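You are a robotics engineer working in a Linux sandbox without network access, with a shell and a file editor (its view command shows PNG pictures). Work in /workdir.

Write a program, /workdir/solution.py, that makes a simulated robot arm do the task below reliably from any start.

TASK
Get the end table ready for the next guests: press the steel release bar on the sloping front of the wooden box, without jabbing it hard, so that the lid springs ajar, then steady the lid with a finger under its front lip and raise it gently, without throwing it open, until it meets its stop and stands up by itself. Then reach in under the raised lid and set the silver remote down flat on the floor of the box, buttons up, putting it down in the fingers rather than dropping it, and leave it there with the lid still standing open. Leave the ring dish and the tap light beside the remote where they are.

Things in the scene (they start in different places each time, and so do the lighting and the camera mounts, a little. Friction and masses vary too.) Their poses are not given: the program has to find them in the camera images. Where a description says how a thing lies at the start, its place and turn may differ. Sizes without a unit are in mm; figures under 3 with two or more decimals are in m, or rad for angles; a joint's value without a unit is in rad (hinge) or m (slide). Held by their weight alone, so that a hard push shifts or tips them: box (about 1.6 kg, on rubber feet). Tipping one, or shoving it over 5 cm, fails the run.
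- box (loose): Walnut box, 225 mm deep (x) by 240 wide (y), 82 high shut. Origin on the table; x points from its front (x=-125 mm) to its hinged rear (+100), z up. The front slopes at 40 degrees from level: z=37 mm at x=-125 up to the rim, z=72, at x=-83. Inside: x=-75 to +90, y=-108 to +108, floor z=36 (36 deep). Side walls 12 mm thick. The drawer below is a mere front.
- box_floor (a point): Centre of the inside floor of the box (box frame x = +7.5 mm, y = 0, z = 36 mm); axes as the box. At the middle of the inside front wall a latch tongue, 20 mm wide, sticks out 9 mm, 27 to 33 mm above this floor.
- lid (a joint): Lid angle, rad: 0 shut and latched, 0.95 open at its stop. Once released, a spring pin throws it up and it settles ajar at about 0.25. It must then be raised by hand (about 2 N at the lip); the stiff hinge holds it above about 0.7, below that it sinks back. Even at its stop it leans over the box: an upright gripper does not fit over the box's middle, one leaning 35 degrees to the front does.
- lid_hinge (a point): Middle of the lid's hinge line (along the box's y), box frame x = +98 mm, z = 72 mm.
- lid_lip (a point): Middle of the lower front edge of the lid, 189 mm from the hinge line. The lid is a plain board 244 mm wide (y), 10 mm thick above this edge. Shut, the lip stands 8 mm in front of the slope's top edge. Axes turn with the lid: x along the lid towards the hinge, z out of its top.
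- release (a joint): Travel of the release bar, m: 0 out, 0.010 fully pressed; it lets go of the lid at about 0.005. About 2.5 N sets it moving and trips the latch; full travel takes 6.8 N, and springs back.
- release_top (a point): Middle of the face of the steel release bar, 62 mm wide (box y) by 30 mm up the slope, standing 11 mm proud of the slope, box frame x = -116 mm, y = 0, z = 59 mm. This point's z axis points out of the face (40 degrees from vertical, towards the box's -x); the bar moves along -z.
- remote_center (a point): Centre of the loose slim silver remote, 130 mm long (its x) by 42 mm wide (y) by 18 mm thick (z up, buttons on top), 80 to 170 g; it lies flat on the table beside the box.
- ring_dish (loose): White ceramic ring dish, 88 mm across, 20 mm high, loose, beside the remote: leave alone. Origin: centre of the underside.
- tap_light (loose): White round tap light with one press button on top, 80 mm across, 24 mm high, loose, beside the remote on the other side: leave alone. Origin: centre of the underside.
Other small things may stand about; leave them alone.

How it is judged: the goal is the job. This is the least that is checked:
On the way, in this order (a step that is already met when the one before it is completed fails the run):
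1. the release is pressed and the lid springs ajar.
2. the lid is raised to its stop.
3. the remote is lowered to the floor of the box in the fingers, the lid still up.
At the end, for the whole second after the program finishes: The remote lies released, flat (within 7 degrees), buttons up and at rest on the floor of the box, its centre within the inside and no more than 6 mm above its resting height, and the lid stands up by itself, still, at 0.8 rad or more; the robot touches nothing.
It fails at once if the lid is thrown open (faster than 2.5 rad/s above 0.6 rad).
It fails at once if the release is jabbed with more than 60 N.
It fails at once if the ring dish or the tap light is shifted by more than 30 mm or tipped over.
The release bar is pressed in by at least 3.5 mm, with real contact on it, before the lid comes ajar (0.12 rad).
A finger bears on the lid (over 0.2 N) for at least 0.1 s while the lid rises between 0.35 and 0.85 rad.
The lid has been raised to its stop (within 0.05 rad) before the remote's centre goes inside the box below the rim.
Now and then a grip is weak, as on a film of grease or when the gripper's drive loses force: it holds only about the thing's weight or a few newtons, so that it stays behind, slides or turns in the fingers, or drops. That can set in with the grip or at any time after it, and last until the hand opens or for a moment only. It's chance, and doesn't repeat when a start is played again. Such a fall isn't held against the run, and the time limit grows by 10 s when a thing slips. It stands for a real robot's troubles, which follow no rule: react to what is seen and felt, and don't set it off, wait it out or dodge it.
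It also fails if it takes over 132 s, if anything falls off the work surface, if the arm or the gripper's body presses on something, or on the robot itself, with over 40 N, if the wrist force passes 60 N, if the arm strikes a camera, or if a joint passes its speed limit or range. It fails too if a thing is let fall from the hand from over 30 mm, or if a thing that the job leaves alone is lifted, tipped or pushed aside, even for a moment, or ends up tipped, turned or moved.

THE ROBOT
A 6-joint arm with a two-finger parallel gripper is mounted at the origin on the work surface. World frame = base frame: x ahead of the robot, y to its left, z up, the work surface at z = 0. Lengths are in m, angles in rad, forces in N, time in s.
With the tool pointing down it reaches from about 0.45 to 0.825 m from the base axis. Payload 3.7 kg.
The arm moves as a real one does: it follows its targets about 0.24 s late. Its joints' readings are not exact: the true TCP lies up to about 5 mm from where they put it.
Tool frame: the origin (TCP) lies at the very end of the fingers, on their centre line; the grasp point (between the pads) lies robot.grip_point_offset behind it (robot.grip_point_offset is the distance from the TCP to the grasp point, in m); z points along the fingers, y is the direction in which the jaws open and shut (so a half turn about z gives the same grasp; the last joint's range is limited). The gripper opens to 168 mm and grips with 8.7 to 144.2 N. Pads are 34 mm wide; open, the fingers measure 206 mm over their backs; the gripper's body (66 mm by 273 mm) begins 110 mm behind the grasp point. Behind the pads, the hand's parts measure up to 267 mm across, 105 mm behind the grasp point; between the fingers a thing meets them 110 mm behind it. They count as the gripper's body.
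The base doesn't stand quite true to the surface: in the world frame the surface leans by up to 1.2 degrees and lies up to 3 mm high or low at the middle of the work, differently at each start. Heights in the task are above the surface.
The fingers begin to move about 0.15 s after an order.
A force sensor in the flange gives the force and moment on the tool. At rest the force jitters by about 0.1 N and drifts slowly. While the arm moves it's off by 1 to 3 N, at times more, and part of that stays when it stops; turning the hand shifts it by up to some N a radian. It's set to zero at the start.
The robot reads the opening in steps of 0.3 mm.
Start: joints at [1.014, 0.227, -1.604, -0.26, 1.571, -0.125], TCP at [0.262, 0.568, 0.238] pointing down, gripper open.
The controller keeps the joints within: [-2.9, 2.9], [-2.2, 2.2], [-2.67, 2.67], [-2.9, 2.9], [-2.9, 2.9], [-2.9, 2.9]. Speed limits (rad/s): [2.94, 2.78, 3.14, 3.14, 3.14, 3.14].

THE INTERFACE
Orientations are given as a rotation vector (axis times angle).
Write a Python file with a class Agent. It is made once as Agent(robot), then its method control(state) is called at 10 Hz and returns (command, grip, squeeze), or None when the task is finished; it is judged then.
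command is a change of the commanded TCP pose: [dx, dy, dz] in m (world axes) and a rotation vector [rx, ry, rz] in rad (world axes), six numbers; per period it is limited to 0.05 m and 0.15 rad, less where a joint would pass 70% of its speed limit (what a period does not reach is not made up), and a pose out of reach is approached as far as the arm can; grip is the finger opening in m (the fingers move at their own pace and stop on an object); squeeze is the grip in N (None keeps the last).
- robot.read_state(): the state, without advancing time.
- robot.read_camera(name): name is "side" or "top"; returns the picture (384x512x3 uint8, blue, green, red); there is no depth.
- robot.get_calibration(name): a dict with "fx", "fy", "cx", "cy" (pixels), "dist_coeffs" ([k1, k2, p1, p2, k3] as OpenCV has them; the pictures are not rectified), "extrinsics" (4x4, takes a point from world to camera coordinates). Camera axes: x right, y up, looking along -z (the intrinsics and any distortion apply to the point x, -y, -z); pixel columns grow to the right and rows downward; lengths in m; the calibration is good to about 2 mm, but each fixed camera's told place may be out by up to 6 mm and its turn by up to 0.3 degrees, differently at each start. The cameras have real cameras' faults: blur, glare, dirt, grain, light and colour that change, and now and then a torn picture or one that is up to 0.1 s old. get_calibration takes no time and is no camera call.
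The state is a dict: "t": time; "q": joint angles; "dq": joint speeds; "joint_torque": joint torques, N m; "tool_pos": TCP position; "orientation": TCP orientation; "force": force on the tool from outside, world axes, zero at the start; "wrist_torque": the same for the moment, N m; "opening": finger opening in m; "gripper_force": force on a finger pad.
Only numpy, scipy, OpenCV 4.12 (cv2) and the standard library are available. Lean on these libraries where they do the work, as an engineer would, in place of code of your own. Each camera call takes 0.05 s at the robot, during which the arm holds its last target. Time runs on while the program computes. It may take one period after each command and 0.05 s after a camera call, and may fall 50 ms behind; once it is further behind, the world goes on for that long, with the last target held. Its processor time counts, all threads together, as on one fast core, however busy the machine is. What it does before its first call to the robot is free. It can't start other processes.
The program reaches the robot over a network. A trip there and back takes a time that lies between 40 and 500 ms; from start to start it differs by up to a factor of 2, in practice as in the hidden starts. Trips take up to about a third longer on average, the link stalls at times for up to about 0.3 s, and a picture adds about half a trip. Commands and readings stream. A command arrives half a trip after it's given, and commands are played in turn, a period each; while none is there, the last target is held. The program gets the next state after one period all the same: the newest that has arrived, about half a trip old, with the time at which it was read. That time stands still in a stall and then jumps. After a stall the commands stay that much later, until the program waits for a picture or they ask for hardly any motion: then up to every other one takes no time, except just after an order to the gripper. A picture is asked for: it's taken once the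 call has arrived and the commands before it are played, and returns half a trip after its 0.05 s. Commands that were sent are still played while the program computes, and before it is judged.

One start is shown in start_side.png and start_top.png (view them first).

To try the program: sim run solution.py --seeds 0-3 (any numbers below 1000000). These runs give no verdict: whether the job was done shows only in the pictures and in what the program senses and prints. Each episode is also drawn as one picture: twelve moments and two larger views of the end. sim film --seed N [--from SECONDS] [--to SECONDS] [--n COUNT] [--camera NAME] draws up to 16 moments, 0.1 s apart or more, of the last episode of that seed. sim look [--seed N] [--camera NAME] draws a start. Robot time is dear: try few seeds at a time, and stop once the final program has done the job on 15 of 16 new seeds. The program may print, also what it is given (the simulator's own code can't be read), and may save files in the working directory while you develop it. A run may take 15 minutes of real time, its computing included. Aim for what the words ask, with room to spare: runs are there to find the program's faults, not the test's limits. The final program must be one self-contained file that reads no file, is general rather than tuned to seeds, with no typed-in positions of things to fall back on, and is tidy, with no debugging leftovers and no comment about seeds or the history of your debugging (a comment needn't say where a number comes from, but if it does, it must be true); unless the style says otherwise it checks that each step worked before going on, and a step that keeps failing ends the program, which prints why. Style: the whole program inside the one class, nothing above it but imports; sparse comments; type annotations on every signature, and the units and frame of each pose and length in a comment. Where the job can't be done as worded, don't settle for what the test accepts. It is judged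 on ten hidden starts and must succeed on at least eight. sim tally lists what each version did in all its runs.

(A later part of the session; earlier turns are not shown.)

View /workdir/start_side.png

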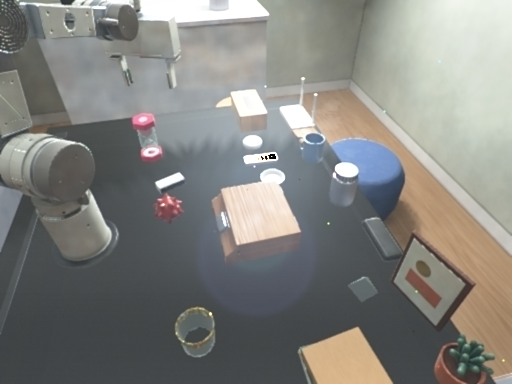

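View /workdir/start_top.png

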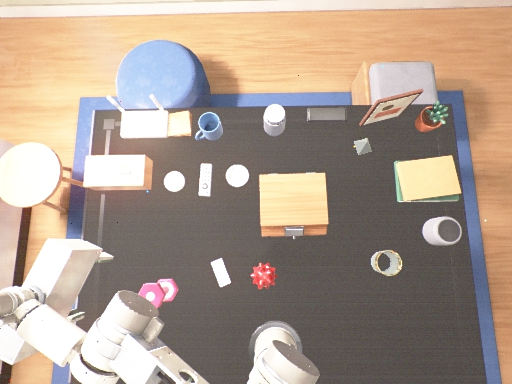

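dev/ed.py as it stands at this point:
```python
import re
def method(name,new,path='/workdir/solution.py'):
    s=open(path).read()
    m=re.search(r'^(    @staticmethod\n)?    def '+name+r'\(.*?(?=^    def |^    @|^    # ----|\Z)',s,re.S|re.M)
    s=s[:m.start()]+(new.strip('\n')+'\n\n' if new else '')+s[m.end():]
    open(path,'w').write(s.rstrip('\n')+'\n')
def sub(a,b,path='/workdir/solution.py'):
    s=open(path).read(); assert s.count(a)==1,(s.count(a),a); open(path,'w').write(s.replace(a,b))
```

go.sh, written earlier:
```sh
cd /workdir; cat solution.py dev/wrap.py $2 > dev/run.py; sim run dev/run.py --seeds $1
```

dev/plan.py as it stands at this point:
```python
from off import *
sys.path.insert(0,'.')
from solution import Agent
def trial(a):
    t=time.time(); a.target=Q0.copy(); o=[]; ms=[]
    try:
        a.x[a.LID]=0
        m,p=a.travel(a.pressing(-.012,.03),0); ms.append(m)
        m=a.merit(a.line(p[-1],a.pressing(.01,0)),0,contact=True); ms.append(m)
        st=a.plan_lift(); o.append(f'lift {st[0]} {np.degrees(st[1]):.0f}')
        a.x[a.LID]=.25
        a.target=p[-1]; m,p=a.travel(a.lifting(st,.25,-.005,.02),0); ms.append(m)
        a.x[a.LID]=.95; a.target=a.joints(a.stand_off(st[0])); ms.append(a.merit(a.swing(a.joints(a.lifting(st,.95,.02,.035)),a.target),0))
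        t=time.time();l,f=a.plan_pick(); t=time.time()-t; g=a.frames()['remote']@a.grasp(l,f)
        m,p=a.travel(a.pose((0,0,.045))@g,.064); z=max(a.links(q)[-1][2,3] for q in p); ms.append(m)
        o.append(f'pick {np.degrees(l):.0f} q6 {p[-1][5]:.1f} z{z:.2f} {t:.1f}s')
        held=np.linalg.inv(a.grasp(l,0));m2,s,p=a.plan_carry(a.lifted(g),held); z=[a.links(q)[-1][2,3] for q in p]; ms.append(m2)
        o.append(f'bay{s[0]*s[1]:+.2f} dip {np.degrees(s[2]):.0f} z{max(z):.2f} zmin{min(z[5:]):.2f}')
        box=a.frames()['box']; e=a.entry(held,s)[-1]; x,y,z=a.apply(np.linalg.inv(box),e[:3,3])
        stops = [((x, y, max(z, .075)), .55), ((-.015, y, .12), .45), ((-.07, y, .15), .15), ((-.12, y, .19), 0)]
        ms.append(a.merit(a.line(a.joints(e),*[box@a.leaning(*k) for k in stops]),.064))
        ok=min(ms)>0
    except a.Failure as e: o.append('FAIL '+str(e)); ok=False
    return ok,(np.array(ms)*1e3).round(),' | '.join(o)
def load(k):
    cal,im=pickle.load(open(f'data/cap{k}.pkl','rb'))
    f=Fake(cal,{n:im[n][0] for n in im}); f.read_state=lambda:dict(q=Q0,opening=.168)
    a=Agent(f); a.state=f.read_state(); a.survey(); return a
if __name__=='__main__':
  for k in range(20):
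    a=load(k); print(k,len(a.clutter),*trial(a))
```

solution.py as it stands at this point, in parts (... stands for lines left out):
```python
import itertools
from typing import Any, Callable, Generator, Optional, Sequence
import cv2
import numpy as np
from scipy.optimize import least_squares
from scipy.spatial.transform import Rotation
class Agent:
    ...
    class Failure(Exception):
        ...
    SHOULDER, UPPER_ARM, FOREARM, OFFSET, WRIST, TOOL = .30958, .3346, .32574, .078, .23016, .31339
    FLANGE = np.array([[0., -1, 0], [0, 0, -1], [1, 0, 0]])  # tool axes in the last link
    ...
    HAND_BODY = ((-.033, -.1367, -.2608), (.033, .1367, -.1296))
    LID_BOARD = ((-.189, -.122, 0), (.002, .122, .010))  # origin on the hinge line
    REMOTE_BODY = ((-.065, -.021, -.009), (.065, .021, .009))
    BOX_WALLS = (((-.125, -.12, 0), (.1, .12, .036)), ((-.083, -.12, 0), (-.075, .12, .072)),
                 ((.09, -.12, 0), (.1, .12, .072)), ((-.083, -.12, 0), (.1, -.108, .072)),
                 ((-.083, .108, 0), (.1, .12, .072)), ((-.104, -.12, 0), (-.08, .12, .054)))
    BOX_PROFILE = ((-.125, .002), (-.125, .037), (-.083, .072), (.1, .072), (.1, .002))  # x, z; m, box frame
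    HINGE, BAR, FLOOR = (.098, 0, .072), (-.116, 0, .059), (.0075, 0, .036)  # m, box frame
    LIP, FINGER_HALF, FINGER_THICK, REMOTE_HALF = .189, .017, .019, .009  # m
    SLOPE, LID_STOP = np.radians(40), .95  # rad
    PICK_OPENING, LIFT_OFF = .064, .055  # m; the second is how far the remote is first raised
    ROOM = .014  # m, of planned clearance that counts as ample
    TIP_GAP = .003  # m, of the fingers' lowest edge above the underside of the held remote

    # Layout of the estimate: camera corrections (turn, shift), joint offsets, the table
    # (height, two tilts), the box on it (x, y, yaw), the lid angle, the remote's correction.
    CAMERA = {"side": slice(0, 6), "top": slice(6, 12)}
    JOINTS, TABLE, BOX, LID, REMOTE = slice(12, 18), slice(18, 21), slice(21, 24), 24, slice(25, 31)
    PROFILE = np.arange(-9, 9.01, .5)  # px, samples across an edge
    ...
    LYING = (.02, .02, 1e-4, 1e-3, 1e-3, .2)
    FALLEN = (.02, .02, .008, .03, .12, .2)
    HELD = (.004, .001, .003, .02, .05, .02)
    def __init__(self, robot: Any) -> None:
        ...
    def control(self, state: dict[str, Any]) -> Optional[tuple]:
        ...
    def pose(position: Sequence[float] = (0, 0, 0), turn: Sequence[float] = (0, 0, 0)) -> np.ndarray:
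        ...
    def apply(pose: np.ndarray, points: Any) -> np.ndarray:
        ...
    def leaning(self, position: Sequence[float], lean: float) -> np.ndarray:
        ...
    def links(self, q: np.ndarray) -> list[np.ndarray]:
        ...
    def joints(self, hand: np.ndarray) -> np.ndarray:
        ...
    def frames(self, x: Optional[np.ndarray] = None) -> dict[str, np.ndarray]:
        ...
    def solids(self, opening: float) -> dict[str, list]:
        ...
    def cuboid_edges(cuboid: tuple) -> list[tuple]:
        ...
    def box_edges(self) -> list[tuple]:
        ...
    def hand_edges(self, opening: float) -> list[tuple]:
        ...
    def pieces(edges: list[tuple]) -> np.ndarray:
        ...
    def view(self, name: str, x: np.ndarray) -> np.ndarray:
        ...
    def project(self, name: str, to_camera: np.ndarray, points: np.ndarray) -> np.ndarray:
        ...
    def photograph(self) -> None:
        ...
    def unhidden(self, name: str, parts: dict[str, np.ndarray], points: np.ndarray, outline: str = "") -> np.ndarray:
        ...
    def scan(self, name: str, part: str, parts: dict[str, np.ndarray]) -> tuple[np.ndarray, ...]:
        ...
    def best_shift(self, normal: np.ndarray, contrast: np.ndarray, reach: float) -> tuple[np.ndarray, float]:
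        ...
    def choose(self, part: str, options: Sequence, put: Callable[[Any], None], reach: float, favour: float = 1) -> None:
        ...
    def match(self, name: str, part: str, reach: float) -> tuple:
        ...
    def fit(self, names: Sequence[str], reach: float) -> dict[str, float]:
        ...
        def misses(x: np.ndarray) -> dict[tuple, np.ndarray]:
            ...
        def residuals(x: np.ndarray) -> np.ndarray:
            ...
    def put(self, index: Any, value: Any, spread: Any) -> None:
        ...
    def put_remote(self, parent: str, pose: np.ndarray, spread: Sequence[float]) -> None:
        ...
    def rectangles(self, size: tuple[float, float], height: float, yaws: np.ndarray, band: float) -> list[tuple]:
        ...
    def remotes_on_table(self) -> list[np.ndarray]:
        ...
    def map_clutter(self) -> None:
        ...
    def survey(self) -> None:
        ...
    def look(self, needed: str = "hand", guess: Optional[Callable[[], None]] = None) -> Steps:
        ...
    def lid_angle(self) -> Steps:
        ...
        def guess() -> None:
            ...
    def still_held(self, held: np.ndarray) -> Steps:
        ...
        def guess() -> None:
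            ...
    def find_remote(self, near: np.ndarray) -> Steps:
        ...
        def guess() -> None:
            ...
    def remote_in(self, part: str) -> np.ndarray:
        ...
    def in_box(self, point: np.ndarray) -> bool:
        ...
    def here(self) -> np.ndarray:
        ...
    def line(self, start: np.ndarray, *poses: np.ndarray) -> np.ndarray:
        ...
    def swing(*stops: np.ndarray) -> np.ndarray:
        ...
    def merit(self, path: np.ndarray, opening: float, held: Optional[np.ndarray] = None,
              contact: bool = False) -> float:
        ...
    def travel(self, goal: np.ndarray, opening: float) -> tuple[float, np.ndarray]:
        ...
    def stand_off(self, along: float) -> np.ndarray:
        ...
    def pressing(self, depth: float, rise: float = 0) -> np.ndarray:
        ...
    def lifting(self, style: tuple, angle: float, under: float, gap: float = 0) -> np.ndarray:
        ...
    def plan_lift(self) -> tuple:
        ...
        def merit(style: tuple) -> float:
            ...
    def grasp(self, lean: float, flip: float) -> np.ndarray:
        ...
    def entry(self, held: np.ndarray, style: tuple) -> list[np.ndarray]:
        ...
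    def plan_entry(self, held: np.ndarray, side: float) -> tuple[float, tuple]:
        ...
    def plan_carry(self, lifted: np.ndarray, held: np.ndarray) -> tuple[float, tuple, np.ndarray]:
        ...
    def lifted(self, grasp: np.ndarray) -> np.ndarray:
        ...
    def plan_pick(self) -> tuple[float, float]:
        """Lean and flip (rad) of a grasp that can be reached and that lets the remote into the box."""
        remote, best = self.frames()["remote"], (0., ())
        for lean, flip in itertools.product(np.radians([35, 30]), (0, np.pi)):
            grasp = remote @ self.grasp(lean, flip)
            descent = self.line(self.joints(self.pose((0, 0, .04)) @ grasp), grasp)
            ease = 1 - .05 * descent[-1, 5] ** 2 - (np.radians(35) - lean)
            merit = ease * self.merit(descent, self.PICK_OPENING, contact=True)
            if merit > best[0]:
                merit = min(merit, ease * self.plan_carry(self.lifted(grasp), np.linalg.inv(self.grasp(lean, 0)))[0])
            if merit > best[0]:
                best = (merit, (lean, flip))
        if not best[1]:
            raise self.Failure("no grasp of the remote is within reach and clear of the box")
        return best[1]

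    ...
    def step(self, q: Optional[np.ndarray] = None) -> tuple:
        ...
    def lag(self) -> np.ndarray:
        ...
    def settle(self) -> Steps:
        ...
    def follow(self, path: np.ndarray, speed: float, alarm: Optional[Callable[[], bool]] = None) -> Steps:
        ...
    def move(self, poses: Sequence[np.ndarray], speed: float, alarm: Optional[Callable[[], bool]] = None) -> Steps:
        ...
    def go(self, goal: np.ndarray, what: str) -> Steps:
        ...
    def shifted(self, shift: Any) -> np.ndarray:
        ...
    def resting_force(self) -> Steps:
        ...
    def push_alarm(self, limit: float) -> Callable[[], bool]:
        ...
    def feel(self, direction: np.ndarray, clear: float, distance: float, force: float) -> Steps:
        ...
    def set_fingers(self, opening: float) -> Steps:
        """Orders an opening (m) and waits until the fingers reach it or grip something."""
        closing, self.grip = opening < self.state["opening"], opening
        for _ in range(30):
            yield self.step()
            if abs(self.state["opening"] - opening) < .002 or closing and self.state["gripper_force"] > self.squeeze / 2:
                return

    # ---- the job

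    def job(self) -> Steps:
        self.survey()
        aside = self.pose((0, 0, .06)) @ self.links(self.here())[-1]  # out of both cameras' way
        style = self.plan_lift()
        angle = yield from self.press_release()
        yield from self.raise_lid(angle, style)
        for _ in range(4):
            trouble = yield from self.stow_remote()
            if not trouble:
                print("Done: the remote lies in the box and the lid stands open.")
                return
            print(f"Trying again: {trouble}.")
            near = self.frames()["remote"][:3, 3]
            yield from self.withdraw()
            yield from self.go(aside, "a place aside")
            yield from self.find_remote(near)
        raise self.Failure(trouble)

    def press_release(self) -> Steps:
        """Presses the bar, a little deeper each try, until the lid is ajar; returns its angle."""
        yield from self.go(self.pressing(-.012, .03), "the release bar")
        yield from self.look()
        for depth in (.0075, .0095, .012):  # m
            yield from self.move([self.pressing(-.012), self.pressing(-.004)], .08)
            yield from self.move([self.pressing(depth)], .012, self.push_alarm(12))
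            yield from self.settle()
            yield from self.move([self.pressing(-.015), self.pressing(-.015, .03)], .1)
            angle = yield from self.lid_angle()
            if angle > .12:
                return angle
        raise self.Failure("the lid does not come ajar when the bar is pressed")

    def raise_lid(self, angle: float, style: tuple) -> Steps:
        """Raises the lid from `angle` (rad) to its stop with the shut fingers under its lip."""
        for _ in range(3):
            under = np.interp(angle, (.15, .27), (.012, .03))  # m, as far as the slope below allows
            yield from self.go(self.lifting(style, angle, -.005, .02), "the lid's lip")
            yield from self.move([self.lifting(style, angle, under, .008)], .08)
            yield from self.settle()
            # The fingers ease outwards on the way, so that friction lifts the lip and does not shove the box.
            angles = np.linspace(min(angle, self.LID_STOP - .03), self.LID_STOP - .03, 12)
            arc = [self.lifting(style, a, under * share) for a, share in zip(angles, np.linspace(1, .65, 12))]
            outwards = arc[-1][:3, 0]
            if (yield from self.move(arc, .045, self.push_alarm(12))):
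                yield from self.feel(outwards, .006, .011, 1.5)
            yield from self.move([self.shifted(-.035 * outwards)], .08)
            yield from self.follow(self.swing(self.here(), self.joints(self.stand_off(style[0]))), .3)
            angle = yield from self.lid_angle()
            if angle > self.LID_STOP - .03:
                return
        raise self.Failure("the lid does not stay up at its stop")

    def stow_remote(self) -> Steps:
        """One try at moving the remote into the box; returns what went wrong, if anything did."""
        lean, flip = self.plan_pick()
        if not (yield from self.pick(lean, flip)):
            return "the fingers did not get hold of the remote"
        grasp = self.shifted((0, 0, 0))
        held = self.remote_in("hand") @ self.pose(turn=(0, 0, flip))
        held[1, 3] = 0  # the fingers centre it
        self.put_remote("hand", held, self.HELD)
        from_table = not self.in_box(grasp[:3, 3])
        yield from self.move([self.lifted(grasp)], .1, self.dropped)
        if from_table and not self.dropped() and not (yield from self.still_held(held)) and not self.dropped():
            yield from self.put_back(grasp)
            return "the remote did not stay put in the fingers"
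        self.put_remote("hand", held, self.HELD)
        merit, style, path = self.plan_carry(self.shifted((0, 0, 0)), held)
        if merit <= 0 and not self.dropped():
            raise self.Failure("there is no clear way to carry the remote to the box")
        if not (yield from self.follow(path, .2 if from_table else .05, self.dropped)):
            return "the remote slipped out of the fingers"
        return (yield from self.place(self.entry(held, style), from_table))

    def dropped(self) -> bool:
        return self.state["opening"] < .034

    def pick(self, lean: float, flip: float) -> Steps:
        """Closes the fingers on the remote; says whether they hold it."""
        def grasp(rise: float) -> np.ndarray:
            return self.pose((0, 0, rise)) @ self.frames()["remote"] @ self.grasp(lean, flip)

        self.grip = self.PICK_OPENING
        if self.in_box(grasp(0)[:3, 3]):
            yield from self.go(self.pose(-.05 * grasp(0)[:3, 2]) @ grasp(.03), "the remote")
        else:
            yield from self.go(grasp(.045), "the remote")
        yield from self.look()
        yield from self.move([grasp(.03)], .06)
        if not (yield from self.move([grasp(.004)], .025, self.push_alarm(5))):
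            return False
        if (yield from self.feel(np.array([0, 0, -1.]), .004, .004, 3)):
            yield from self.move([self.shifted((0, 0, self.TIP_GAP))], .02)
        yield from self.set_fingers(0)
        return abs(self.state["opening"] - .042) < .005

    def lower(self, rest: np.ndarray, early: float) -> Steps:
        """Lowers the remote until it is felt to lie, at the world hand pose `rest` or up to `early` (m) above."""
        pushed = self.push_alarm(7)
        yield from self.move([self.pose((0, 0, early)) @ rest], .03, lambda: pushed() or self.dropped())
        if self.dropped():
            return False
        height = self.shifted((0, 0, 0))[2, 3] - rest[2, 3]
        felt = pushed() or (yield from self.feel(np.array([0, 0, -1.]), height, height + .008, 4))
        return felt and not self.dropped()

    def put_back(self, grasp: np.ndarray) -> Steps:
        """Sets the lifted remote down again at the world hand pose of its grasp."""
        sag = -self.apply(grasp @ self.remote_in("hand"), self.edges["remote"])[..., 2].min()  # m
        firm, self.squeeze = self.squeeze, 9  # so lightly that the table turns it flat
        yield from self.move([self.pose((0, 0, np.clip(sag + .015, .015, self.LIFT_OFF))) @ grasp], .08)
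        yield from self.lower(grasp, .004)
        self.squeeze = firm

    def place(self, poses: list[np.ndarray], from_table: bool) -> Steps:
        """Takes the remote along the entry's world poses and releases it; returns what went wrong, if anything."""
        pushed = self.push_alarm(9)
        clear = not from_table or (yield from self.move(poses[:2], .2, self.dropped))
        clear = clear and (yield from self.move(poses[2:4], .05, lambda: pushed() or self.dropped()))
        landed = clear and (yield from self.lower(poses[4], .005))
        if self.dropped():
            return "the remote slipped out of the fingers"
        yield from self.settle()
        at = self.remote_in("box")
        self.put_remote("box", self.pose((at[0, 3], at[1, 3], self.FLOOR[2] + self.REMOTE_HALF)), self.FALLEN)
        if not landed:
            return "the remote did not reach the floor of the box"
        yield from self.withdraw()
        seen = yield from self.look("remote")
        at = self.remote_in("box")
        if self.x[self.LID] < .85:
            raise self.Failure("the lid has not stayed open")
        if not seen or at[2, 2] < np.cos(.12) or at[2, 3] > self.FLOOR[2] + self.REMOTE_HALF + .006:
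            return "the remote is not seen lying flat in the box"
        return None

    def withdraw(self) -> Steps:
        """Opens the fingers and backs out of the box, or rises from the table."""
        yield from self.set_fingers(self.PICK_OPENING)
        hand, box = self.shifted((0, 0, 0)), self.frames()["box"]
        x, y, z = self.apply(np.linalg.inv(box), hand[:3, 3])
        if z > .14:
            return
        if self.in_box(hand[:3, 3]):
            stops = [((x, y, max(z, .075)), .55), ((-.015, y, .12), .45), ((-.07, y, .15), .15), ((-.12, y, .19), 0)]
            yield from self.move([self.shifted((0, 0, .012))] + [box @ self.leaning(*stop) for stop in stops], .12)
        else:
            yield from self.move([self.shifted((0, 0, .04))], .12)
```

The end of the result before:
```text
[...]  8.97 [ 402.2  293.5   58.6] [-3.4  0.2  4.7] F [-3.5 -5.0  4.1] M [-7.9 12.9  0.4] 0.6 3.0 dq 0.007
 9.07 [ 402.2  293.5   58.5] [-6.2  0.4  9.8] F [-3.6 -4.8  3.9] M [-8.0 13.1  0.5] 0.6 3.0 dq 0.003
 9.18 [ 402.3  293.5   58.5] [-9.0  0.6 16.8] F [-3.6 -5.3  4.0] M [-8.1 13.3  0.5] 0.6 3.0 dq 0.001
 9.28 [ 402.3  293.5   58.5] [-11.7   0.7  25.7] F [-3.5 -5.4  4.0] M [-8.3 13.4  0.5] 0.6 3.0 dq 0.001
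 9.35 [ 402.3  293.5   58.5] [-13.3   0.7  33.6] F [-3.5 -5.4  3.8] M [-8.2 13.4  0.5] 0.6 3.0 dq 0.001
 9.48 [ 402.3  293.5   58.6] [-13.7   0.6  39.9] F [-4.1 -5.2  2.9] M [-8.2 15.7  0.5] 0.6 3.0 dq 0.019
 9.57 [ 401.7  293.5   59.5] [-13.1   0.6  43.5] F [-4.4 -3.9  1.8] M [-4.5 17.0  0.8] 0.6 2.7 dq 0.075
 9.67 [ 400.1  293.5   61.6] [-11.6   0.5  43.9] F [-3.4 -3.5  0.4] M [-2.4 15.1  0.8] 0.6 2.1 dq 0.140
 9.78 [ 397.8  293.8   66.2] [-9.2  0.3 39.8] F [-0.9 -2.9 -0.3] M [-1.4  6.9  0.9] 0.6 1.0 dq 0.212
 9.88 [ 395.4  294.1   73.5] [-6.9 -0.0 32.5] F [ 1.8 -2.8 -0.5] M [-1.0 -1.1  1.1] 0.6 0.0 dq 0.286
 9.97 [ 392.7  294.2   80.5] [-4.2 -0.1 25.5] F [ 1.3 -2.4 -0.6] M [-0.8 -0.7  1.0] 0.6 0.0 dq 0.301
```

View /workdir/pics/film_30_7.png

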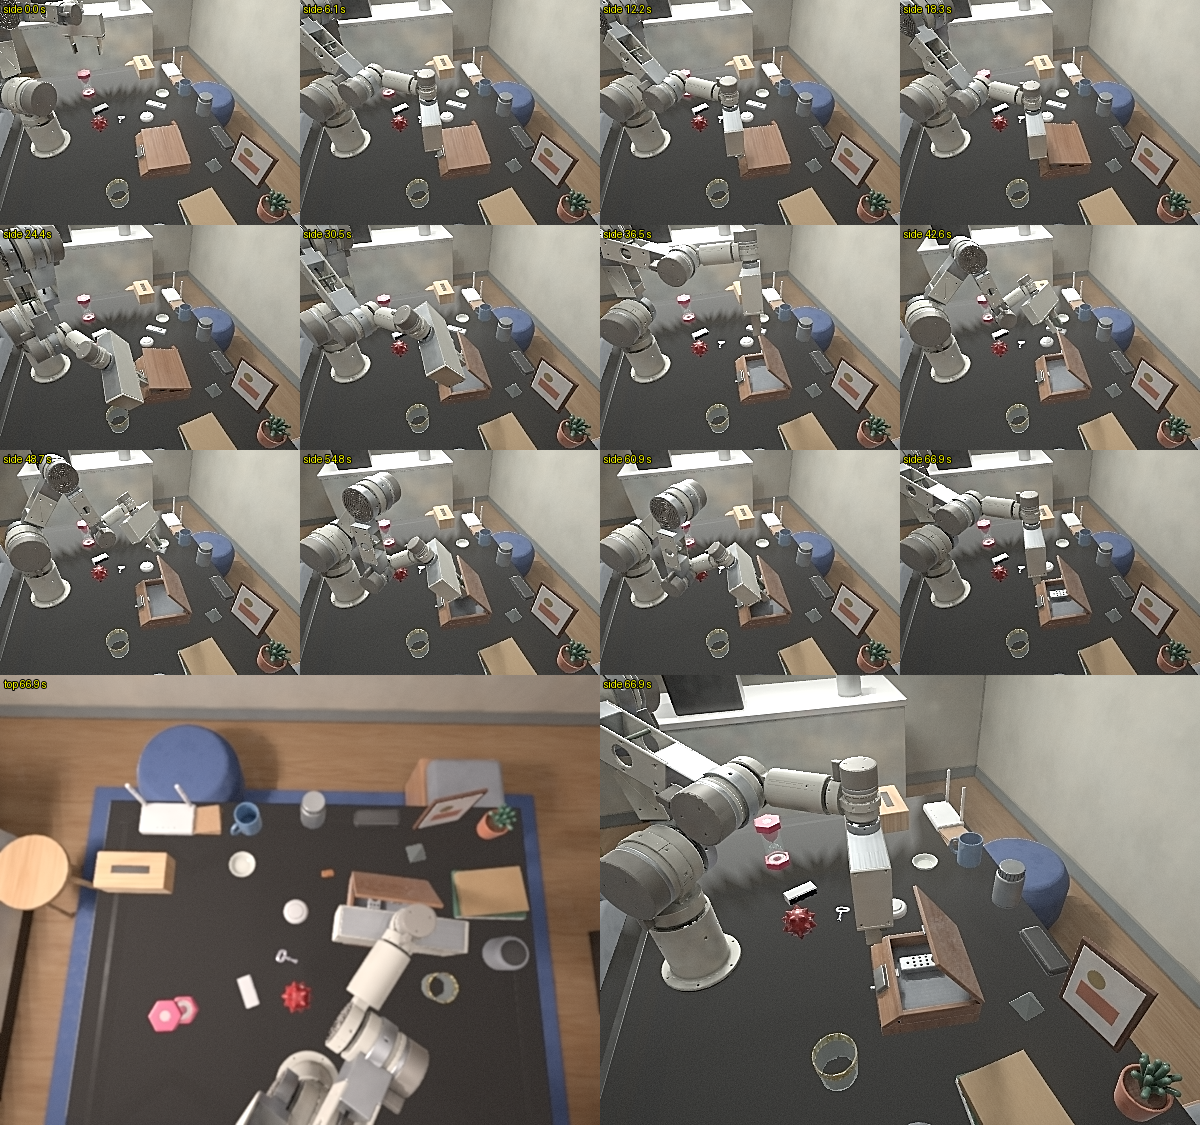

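```bash
cd /workdir/dev; python3 - <<'E'
from ed import *
method('stand_off','''
    def doorway(self, along: float) -> list[np.ndarray]:
        """World poses that lead the empty hand out from under the open lid, at `along` (m, box y)."""
        stops = ((.012, .08, .55), (-.02, .115, .45), (-.07, .15, .15), (-.13, .2, 0))  # x, z (m, box frame), lean
        box = self.frames()["box"]
        return [box @ self.leaning((x, along, z), lean) for x, z, lean in stops]
''')
sub("self.joints(self.stand_off(style[0]))","self.joints(self.doorway(style[0])[-1])")
method('lifted','''
    def above(self, grasp: np.ndarray, height: float) -> np.ndarray:
        """World pose of the hand `height` (m) off a grasp: straight up, or back along the fingers under the lid."""
        return self.pose(-height * grasp[:3, 2] if self.in_box(grasp[:3, 3]) else (0, 0, height)) @ grasp

    def lifted(self, grasp: np.ndarray) -> np.ndarray:
        """World pose of the hand once the remote is raised from a grasp; less far under the lid."""
        return self.pose((0, 0, .015 if self.in_box(grasp[:3, 3]) else self.LIFT_OFF)) @ grasp
''')
sub("self.line(self.joints(self.pose((0, 0, .04)) @ grasp), grasp)","self.line(self.joints(self.above(grasp, .045)), grasp)")
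s=open('../solution.py').read()
s=s[:s.index('    # ---- the job')]+'''    # ---- the job

    def job(self) -> Steps:
        self.survey()
        aside = self.shifted((0, 0, .06))  # out of both cameras' way
        style = self.plan_lift()
        angle = yield from self.press_release()
        yield from self.raise_lid(angle, style)
        for tries_left in (3, 2, 1, 0):
            trouble = yield from self.stow_remote()
            near = self.frames()["remote"][:3, 3]
            yield from self.withdraw()
            if not trouble and (yield from self.look("remote")) and self.stowed():
                break
            yield from self.go(aside, "a place aside")
            yield from self.find_remote(near)
            if not trouble and self.stowed():
                break
            trouble = trouble or "the remote does not lie flat in the box"
            if not tries_left:
                raise self.Failure(trouble)
            print(f"Trying again: {trouble}.")
        if self.x[self.LID] < .85:
            raise self.Failure("the lid has not stayed open")
        print("Done: the remote lies in the box and the lid stands open.")

    def stowed(self) -> bool:
        at = self.remote_in("box")
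        return bool(abs(at[0, 3] - self.FLOOR[0]) < .07 and abs(at[1, 3]) < .1
                    and at[2, 3] < self.FLOOR[2] + self.REMOTE_HALF + .006 and at[2, 2] > np.cos(.1))

    def dropped(self) -> bool:
        return self.state["opening"] < .034

    def press_release(self) -> Steps:
        """Feels for the bar and presses it in until the lid is ajar; returns the lid's angle (rad)."""
        yield from self.go(self.pressing(-.012, .03), "the release bar")
        yield from self.look()
        for depth in (.007, .0085, .0095):  # m, from the first touch
            inward = (self.pressing(1) - self.pressing(0))[:3, 3]
            yield from self.move([self.pressing(-.012), self.pressing(-.005)], .08)
            if (yield from self.feel(inward, .015, .015, 1.8)):
                yield from self.move([self.shifted(depth * inward)], .012, self.push_alarm(12))
                yield from self.settle()
            yield from self.move([self.pressing(-.015), self.pressing(-.015, .03)], .1)
            angle = yield from self.lid_angle()
            if angle > .12:
                return angle
        raise self.Failure("the lid does not come ajar when the bar is pressed")

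    def raise_lid(self, angle: float, style: tuple) -> Steps:
        """Raises the lid from `angle` (rad) to its stop with the shut fingers under its lip."""
        for _ in range(3):
            under = np.interp(angle, (.15, .27), (.012, .03))  # m, as far as the slope below allows
            yield from self.go(self.lifting(style, angle, -.005, .02), "the lid's lip")
            yield from self.move([self.lifting(style, angle, under, .008)], .08)
            yield from self.settle()
            # The fingers ease outwards on the way, so that friction lifts the lip and does not shove the box.
            angles = np.linspace(min(angle, self.LID_STOP - .03), self.LID_STOP - .03, 12)
            arc = [self.lifting(style, a, under * share) for a, share in zip(angles, np.linspace(1, .65, 12))]
            upwards = arc[-1][:3, 0]
            if (yield from self.move(arc, .045, self.push_alarm(12))):
                yield from self.feel(upwards, .006, .012, 1.5)
            yield from self.move([self.shifted(-.035 * upwards)], .08)
            yield from self.follow(self.swing(self.here(), self.joints(self.doorway(style[0])[-1])), .3)
            angle = yield from self.lid_angle()
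            if angle > self.LID_STOP - .03:
                return
        raise self.Failure("the lid does not stay up at its stop")

    def stow_remote(self) -> Steps:
        """One try at setting the remote on the box's floor; returns what went wrong, if anything did."""
        slipped = "the remote slipped out of the fingers"
        lean, flip = self.plan_pick()
        if not (yield from self.pick(lean, flip)):
            return "the fingers did not get hold of the remote"
        grasp, held = self.shifted((0, 0, 0)), np.linalg.inv(self.grasp(lean, 0))  # held: hand frame
        from_table = not self.in_box(grasp[:3, 3])
        self.put_remote("hand", held, self.HELD)
        merit, style, path = self.plan_carry(self.lifted(grasp), held)
        if merit <= 0:
            return "there is no clear way to carry the remote to the box"
        if not (yield from self.move([self.lifted(grasp)], .1, self.dropped)):
            return slipped
        if from_table and not (yield from self.still_held(held)):
            yield from self.put_back(grasp)
            return slipped if self.dropped() else "the remote did not stay put in the fingers"
        self.put_remote("hand", held, self.HELD)
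        poses = self.entry(held, style)
        yield from self.follow(np.vstack([self.here(), path[1:]]), .2 if from_table else .05, self.dropped)
        if from_table:
            yield from self.move(poses[:2], .2, self.dropped)
        pushed = self.push_alarm(9)
        if ((yield from self.move(poses[2:4], .05, lambda: pushed() or self.dropped()))
                and (yield from self.lower(poses[4], .006))):
            yield from self.settle()
            if not self.dropped():
                self.put_remote("box", self.remote_in("box"), self.FALLEN)
                return None
        if self.dropped():
            return slipped
        if from_table:
            yield from self.move(poses[2::-1], .08, self.dropped)
            yield from self.follow(path[::-1], .2, self.dropped)
            yield from self.put_back(grasp)
        return "the remote did not reach the floor of the box"

    def pick(self, lean: float, flip: float) -> Steps:
        """Closes the fingers on the remote; says whether they hold it."""
        def grasp() -> np.ndarray:
            return self.frames()["remote"] @ self.grasp(lean, flip)

        self.grip = self.PICK_OPENING
        if self.in_box(grasp()[:3, 3]):
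            doorway = self.doorway(self.remote_in("box")[1, 3])
            yield from self.go(doorway[-1], "the box")
            yield from self.move([doorway[-2], self.above(grasp(), .045)], .12)
        else:
            yield from self.go(self.above(grasp(), .045), "the remote")
        yield from self.look()
        yield from self.move([self.above(grasp(), .03)], .06)
        if not (yield from self.move([self.pose((0, 0, .007)) @ grasp()], .025, self.push_alarm(5))):
            return False
        # Under a remote that lies flat there is a surface to take the fingers' height from.
        beyond = self.TIP_GAP + .007 if self.frames()["remote"][2, 2] > np.cos(.06) else 0  # m
        if (yield from self.feel(self.DOWN, .007, .007 + beyond, 3)):
            yield from self.move([self.shifted((0, 0, self.TIP_GAP))], .02)
        yield from self.set_fingers(0)
        return abs(self.state["opening"] - .042) < .005

    def lower(self, rest: np.ndarray, margin: float) -> Steps:
        """Lowers the remote until it is felt to lie, feeling from `margin` (m) above the world hand pose `rest`."""
        pushed = self.push_alarm(7)
        if not (yield from self.move([self.pose((0, 0, margin)) @ rest], .03, lambda: pushed() or self.dropped())):
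            return not self.dropped()
        return (yield from self.feel(self.DOWN, margin - .001, margin + .008, 4))

    def put_back(self, grasp: np.ndarray) -> Steps:
        """Sets the lifted remote down again at the world hand pose of its grasp, unless it has fallen."""
        sag = -self.apply(grasp @ self.remote_in("hand"), self.edges["remote"])[..., 2].min()  # m
        firm, self.squeeze = self.squeeze, 9  # so lightly that the table turns it flat
        low = self.pose((0, 0, np.clip(sag + .015, .015, self.LIFT_OFF))) @ grasp
        if (yield from self.move([low], .08, self.dropped)):
            yield from self.lower(grasp, .004)
        self.squeeze = firm

    def withdraw(self) -> Steps:
        """Opens the fingers, then backs out from the lid or rises from the table."""
        yield from self.set_fingers(self.PICK_OPENING)
        to_box = np.linalg.inv(self.frames()["box"])
        x, y, z = self.apply(to_box, self.shifted((0, 0, 0))[:3, 3])
        if x < .06 and abs(y) < .24:
            way = [pose for pose in self.doorway(y) if (to_box @ pose)[2, 3] > z + .015]
            yield from self.move([self.shifted((0, 0, .012))] + way, .12)
        else:
            yield from self.move([self.shifted((0, 0, .04))], .12)
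'''
open('../solution.py','w').write(s)
sub("    ROOM = .014","    DOWN = np.array([0, 0, -1.])\n    ROOM = .014")
sub("a.stand_off(st[0])","a.doorway(st[0])[-1]",'plan.py')
sub("[box@a.leaning(*k) for k in stops]","a.doorway(y)",'plan.py')
E
cat > inj.py <<'E'

_B2=Agent
class Agent(_B2):
    fired=0;n=0
    def control(s,st):
        c=super().control(st)
        if c is None: return c
        if not s.fired and s.remote_on=='hand':
            T=s.links(s.target)[-1]; p=s.apply(np.linalg.inv(s.frames()['box']),T[:3,3])
            mode=MODES[int(s.calibration['top']['extrinsics'][0,3]*1e6)%len(MODES)]
            if not hasattr(s,'p0'): s.p0=T[:3,3].copy()
            if {'carry':np.linalg.norm(T[:2,3]-s.p0[:2])>.12,'mouth':abs(p[1])<.05,'insert':abs(p[1])<.05 and p[2]<.085}[mode]:
                s.fired=1;s.n=3;s.say('INJECT',mode,p.round(3))
        if s.n>0:
            s.n-=1; return c[0],.056,c[2]
        return c
E
cd ..; OMP_NUM_THREADS=1 python3 dev/plan.py | cut -c1-50 | paste - - -; (cat dev/inj.py; echo "MODES=['carry']") > dev/i1.py;  (cat dev/inj.py; echo "MODES=['mouth']") > dev/i2.py; (cat dev/inj.py; echo "MODES=['insert']") > dev/i3.py; for a in "8 dev/i1.py" "9 dev/i2.py" "10 dev/i3.py"; do bash dev/go.sh $a | cut -c1-170; done
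```

```text
0 1331 True [14. 14. 13. 14. 14.  7.  7.] lift 0.0	1 1690 True [14. 14. 13. 14. 14. 12. 14.] lift -0.	2 1719 True [14. 14. 13. 14. 14.  6.  7.] lift 0.0
3 685 True [14. 14. 13. 14. 11.  8. 14.] lift -0.0	4 1074 True [14. 14. 12. 14. 14.  8.  7.] lift 0.0	5 1369 True [14. 14. 13. 14. 14. 12. 14.] lift -0.
6 1771 True [14. 14. 13. 14. 14.  8.  8.] lift 0.0	7 1553 True [14. 14. 13. 14. 14.  8. 14.] lift -0.	8 1356 True [14. 14. 11. 14. 14.  9. 14.] lift 0.0
9 1164 True [14. 14. 13. 14. 13.  8. 14.] lift -0.	10 692 True [14. 14. 13. 14. 14. 12. 14.] lift 0.0	11 681 True [14. 14. 13. 14. 14.  7.  7.] lift 0.0
12 1673 True [14. 14. 13. 14. 14. 14. 14.] lift -0	13 1057 True [14. 14. 13. 14.  7.  7. 14.] lift -0	14 922 True [14. 14. 13. 14. 14. 12. 14.] lift -0.
15 1716 True [14. 14. 13. 14. 14.  6.  7.] lift 0.	16 1691 True [14. 14. 13. 14. 14.  9. 14.] lift -0	17 1640 True [14. 14. 13. 14. 14.  7.  7.] lift 0.
18 1300 True [14. 14. 13. 14. 14.  8. 14.] lift -0	19 1151 True [14. 14.  3. 14. 14.  7. 10.] lift -0	
seed 8: ran (106.12 s, 2.52 s of it while the program computed)
  peaks (forces smoothed over 0.04 s; joint_speed as a share of its limit): {'wrist_N': 21.32, 'joint_speed': 0.35}
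  printed:
    [  0.8] fit b78 l93 r87 s77 t97 box [464. 335. 115.] lid 0.000 tcp [0. 0. 0.] table [ 590. -150.    9.] [-0.2 -4.9  0.   0.   0.  -1.1]
    [  0.8] lift [ 0.06 -0.  ]
    [  5.1] fit h71 b70 l93 r93 s73 t100 box [464. 340. 113.] lid -0.000 tcp [-0.7 -1.  -1.2] table [ 589. -146.    9.] [-3.3 -2.4  0.   0.   0.  -1.2]
    [  8.2] feel True 3.9 expected 15.0
    [ 12.1] fit h79 b62 l84 r90 s67 t95 box [463. 340. 114.] lid 0.248 tcp [-1.  -1.  -1.4] table [ 589. -145.    9.] [-4.1 -2.2  0.   0.   0.  -1.2]
    [ 23.7] feel True 7.0 expected 6.0
    [ 27.8] fit h65 b76 l89 r90 s73 t92 box [463. 341. 111.] lid 0.962 tcp [-0.9 -1.3 -2.2] table [ 589. -145.    9.] [-4.3 -2.3  0.   0.   0.  -1.1]
    [ 27.8] pick [0.52 0.  ]
    [ 33.7] fit h91 b84 l90 r93 s85 t91 box [463. 340. 114.] lid 0.962 tcp [-2.3 -0.5 -2.4] table [ 589. -146.    9.] [-3.3 -2.4  0.   0.   0.  -1.2]
    [ 39.1] feel True 8.2 expected 7.0
    [ 43.0] hold [ 4.9  2.4  1.8  2.6  3.2  3.9  5.   4.3  2.4  1.1  0.  -0.1]
    [ 43.0] fit h94 b86 l90 r92 s86 t92 box [463. 340. 113.] lid 0.961 tcp [-2.7 -0.8 -2.8] hand [-11.   0.  -2.] [ 0.5 -0.3 -1.7 -0.   0.7 -0.1]
    [ 43.9] INJECT carry [ 0.039 -0.38   0.112]
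    [ 44.9] ALARM 0.018544 [-2.8  5.  -0.4]
    [ 44.9] ALARM 0.018544 [-2.8  5.  -0.4]
    [ 44.9] ALARM 0.018544 [-2.8  5.  -0.4]
    [ 51.2] fit h68 b76 l89 r90 s72 t93 box [463. 340. 112.] lid 0.962 tcp [ 0.7 -1.9 -3.3] table [535. -28.  10.] [-1.9 -1.9  1.4  0.8  1.2 -2. ]
    [ 51.2] fit r90 s80 t100 box [463. 340. 112.] lid 0.962 tcp [ 0.7 -1.9 -3.3] table [535. -28.   9.] [ 0.2  0.2  0.   0.   0.  -0.2]
    Trying again: the remote slipped out of the fingers.
    [ 51.2] pick [0.61 0.  ]
    [ 57.3] fit h92 b89 l90 r94 s89 t92 box [463. 340. 113.] lid 0.962 tcp [-2.5 -1.5 -1.9] table [535. -28.   9.] [ 0.4  0.4  0.   0.   0.  -0.4]
    [ 62.9] feel True 8.4 expected 7.0
    [ 65.1] ALARM 0.007904000000000001 [-0.3  8.  -3.1]
    [ 72.2] fit h68 b76 l88 r83 s69 t93 box [463. 340. 113.] lid 0.963 tcp [ 1.  -1.9 -3.2] table [533. -27.  11.] [-3.8 -1.8  1.7  0.8  0.9 -2.1]
    [ 72.2] fit r90 s80 t100 box [463. 340. 113.] lid 0.963 tcp [ 1.  -1.8 -3.2] table [533. -27.   9.] [ 0.1  0.3  0.   0.   0.  -0.2]
    Trying again: the remote slipped out of the fingers.
    [ 72.2] pick [0.61 0.  ]
    [ 78.5] fit h95 b92 l90 r94 s92 t93 box [463. 340. 114.] lid 0.963 tcp [-2.5 -1.6 -1.7] table [533. -27.   9.] [-0.   0.4  0.   0.   0.  -0.4]
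    [ 83.8] feel True 7.9 expected 7.0
    [ 87.5] hold [ 5.1  2.2  2.3  2.2  2.7  5.4  5.4  4.8  2.7  1.8  1.5 -0.1]
    [ 87.5] fit h98 b92 l89 r92 s92 t93 box [463. 340. 113.] lid 0.963 tcp [-2.5 -1.7 -1.8] hand [-12.   0.  -3.] [-0.3 -0.2 -1.   0.   1.1 -0.2]
    [ 99.5] feel True 4.8 expected 5.0
    [104.6] fit h64 b72 l88 r79 s74 t84 box [463. 340. 112.] lid 0.964 tcp [-0.7 -2.1 -3.1] box [  8. -37.  45.] [ 0.   0.5 -1.1  0.7  1.4 -1. ]
    Done: the remote lies in the box and the lid stands open.
    /workdir/data/run_-758.pkl
seed 8 drawn, picture: /workdir/pics/film_31_8.png
1 run
seed 9: ran (88.44 s, 2.62 s of it while the program computed)
  peaks (forces smoothed over 0.04 s; joint_speed as a share of its limit): {'wrist_N': 24.18, 'joint_speed': 0.31}
  printed:
    [  0.9] fit b80 l92 r73 s71 t99 box [ 531. -199.  112.] lid 0.000 tcp [-0.  0.  0.] table [689. 113.   9.] [-2.9  3.6  0.  -0.  -0.  -1.5]
    [  0.9] lift [-0.06  0.21]
    [  7.1] fit h88 b44 l91 r77 s66 t93 box [ 530. -201.  108.] lid 0.000 tcp [-1.5  2.6 -2.7] table [689. 111.   9.] [-4.4  2.5  0.  -0.  -0.  -1.6]
    [ 10.1] feel True 2.8 expected 15.0
    [ 14.1] fit h96 b61 l87 r80 s66 t96 box [ 530. -201.  106.] lid 0.246 tcp [-2.1  3.5 -3.8] table [688. 111.   9.] [-4.6  2.8  0.  -0.  -0.  -1.7]
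    [ 24.4] feel True 8.3 expected 6.0
    [ 28.3] fit h92 b73 l86 r77 s73 t91 box [ 529. -201.  115.] lid 0.959 tcp [-1.2  3.4 -4.3] table [688. 111.   9.] [-4.8  2.5  0.  -0.  -0.  -1.8]
    [ 28.3] pick [0.52 0.  ]
    [ 34.1] fit h80 b75 l75 r60 s69 t81 box [ 529. -202.  114.] lid 0.962 tcp [-3.1  1.9 -4.3] table [688. 110.   9.] [-5.8  2.5  0.  -0.  -0.  -1.7]
    [ 42.3] feel True 14.5 expected 7.0
    [ 46.2] hold [4.6 1.6 2.5 3.3 3.8 4.2 4.6 4.5 3.1 1.7 0.4 0.1]
    [ 46.2] fit h89 b78 l77 r73 s73 t86 box [ 528. -202.  116.] lid 0.963 tcp [-3.   1.3 -4.1] hand [-10.   0.  -3.] [ 0.8 -0.2 -0.2  0.1 -0.2  0. ]
    [ 49.4] INJECT mouth [-0.039  0.049  0.126]
    [ 50.5] ALARM 0.027664 [-1.7 -1.5 -0.4]
    [ 58.6] fit h73 b85 l73 r100 s69 t92 box [ 528. -204.  115.] lid 0.962 tcp [-0.2 -1.7 -4.4] table [ 520. -149.   42.] [ 0.8 -6.4 -2.5  0.6  0.4 -0.1]
    [ 58.6] fit r84 s73 t100 box [ 528. -204.  115.] lid 0.962 tcp [-0.2 -1.7 -4.4] box [-1. 52. 45.] [ 0.5 -2.5 -0.   0.  -0.  -2.3]
    Trying again: the remote slipped out of the fingers.
    [ 58.6] pick [0.52 0.  ]
    [ 67.4] fit h81 b63 l76 r67 s69 t82 box [ 528. -203.  112.] lid 0.962 tcp [-2.6  1.2 -3.5] box [-1. 53. 45.] [ 0.5 -1.6 -0.   0.  -0.  -1.4]
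    [ 73.6] feel True 9.5 expected 7.0
    [ 81.6] feel True 5.6 expected 5.0
    [ 86.9] fit h89 b73 l80 r100 s75 t91 box [ 528. -203.  114.] lid 0.962 tcp [-2.4  0.9 -3.9] box [ 7. 39. 43.] [-1.3  1.1 -2.   0.2 -0.2  1.8]
    Done: the remote lies in the box and the lid stands open.
    /workdir/data/run_3724.pkl
seed 9 drawn, picture: /workdir/pics/film_32_9.png
1 run
seed 10: ran (87.25 s, 2.35 s of it while the program computed)
  peaks (forces smoothed over 0.04 s; joint_speed as a share of its limit): {'wrist_N': 15.17, 'joint_speed': 0.32}
  printed:
    [  0.7] fit b73 l92 r73 s67 t96 box [ 547.  157. -141.] lid 0.000 tcp [-0.  0.  0.] table [ 540. -290.    9.] [ 1.6  0.3 -0.   0.   0.   1.9]
    [  0.7] lift [ 0.06 -0.21]
    [  5.4] fit h79 b54 l91 r73 s67 t95 box [ 547.  157. -138.] lid 0.000 tcp [-0.5  0.3 -0.4] table [ 540. -290.    9.] [ 1.7  0.2 -0.   0.   0.   2. ]
    [  9.0] feel True 6.4 expected 15.0
    [ 12.9] fit h81 b53 l77 r73 s61 t89 box [ 547.  157. -137.] lid 0.242 tcp [-0.5  0.5 -0.4] table [ 540. -289.    9.] [ 1.8  0.3 -0.   0.   0.   2. ]
    [ 22.8] feel True 8.1 expected 6.0
    [ 26.7] fit h77 b77 l94 r80 s76 t95 box [ 547.  156. -141.] lid 0.957 tcp [-1.1  0.4 -1.3] table [ 540. -289.    9.] [1.7 0.3 0.  0.  0.  2. ]
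    [ 26.7] pick [0.61 3.14]
    [ 32.4] fit h97 b86 l98 r73 s84 t94 box [ 547.  155. -144.] lid 0.957 tcp [-2.7  0.7 -3.4] table [ 540. -292.    9.] [ 0.2 -1.6  0.   0.   0.   1.9]
    [ 37.8] feel True 7.9 expected 7.0
    [ 41.6] hold [5.1 1.  1.5 3.5 5.1 5.9 5.2 4.7 3.6 2.  1.9 1.8]
    [ 41.6] fit h94 b84 l98 r100 s88 t94 box [ 547.  154. -145.] lid 0.957 tcp [-2.7  0.4 -3.6] hand [-13.  -1.  -2.] [-1.4  0.5 -2.  -0.1  1.   0. ]
    [ 49.2] INJECT insert [ 0.018 -0.037  0.084]
    [ 50.2] ALARM 0.01976 [1.4 1.  0. ]
    [ 57.6] fit h62 b77 l94 r100 s74 t93 box [ 547.  154. -142.] lid 0.957 tcp [ 0.1 -1.6 -4. ] table [543. 115.  44.] [ 4.9  0.6 -1.3  0.7 -0.8 -1.1]
    [ 57.6] fit r80 s67 t100 box [ 547.  154. -142.] lid 0.957 tcp [ 0.1 -1.6 -3.9] box [  2. -41.  45.] [ 0.5 -1.7 -0.   0.  -0.  -2.6]
    Trying again: the remote slipped out of the fingers.
    [ 57.6] pick [0.61 0.  ]
    [ 64.7] fit h86 b61 l94 r83 s75 t98 box [ 547.  154. -140.] lid 0.957 tcp [-2.1 -1.  -2.9] box [  2. -41.  45.] [ 0.1 -1.4 -0.   0.  -0.  -2.5]
    [ 71.8] feel True 11.7 expected 7.0
    [ 80.5] feel True 7.8 expected 5.0
    [ 85.7] fit h65 b71 l96 r91 s72 t100 box [ 547.  154. -141.] lid 0.956 tcp [-1.7 -0.6 -3.2] box [  5. -39.  44.] [-2.8 -1.   0.4  0.7 -1.4  1.1]
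    Done: the remote lies in the box and the lid stands open.
    /workdir/data/run_-333.pkl
seed 10 drawn, picture: /workdir/pics/film_33_10.png
1 run
```

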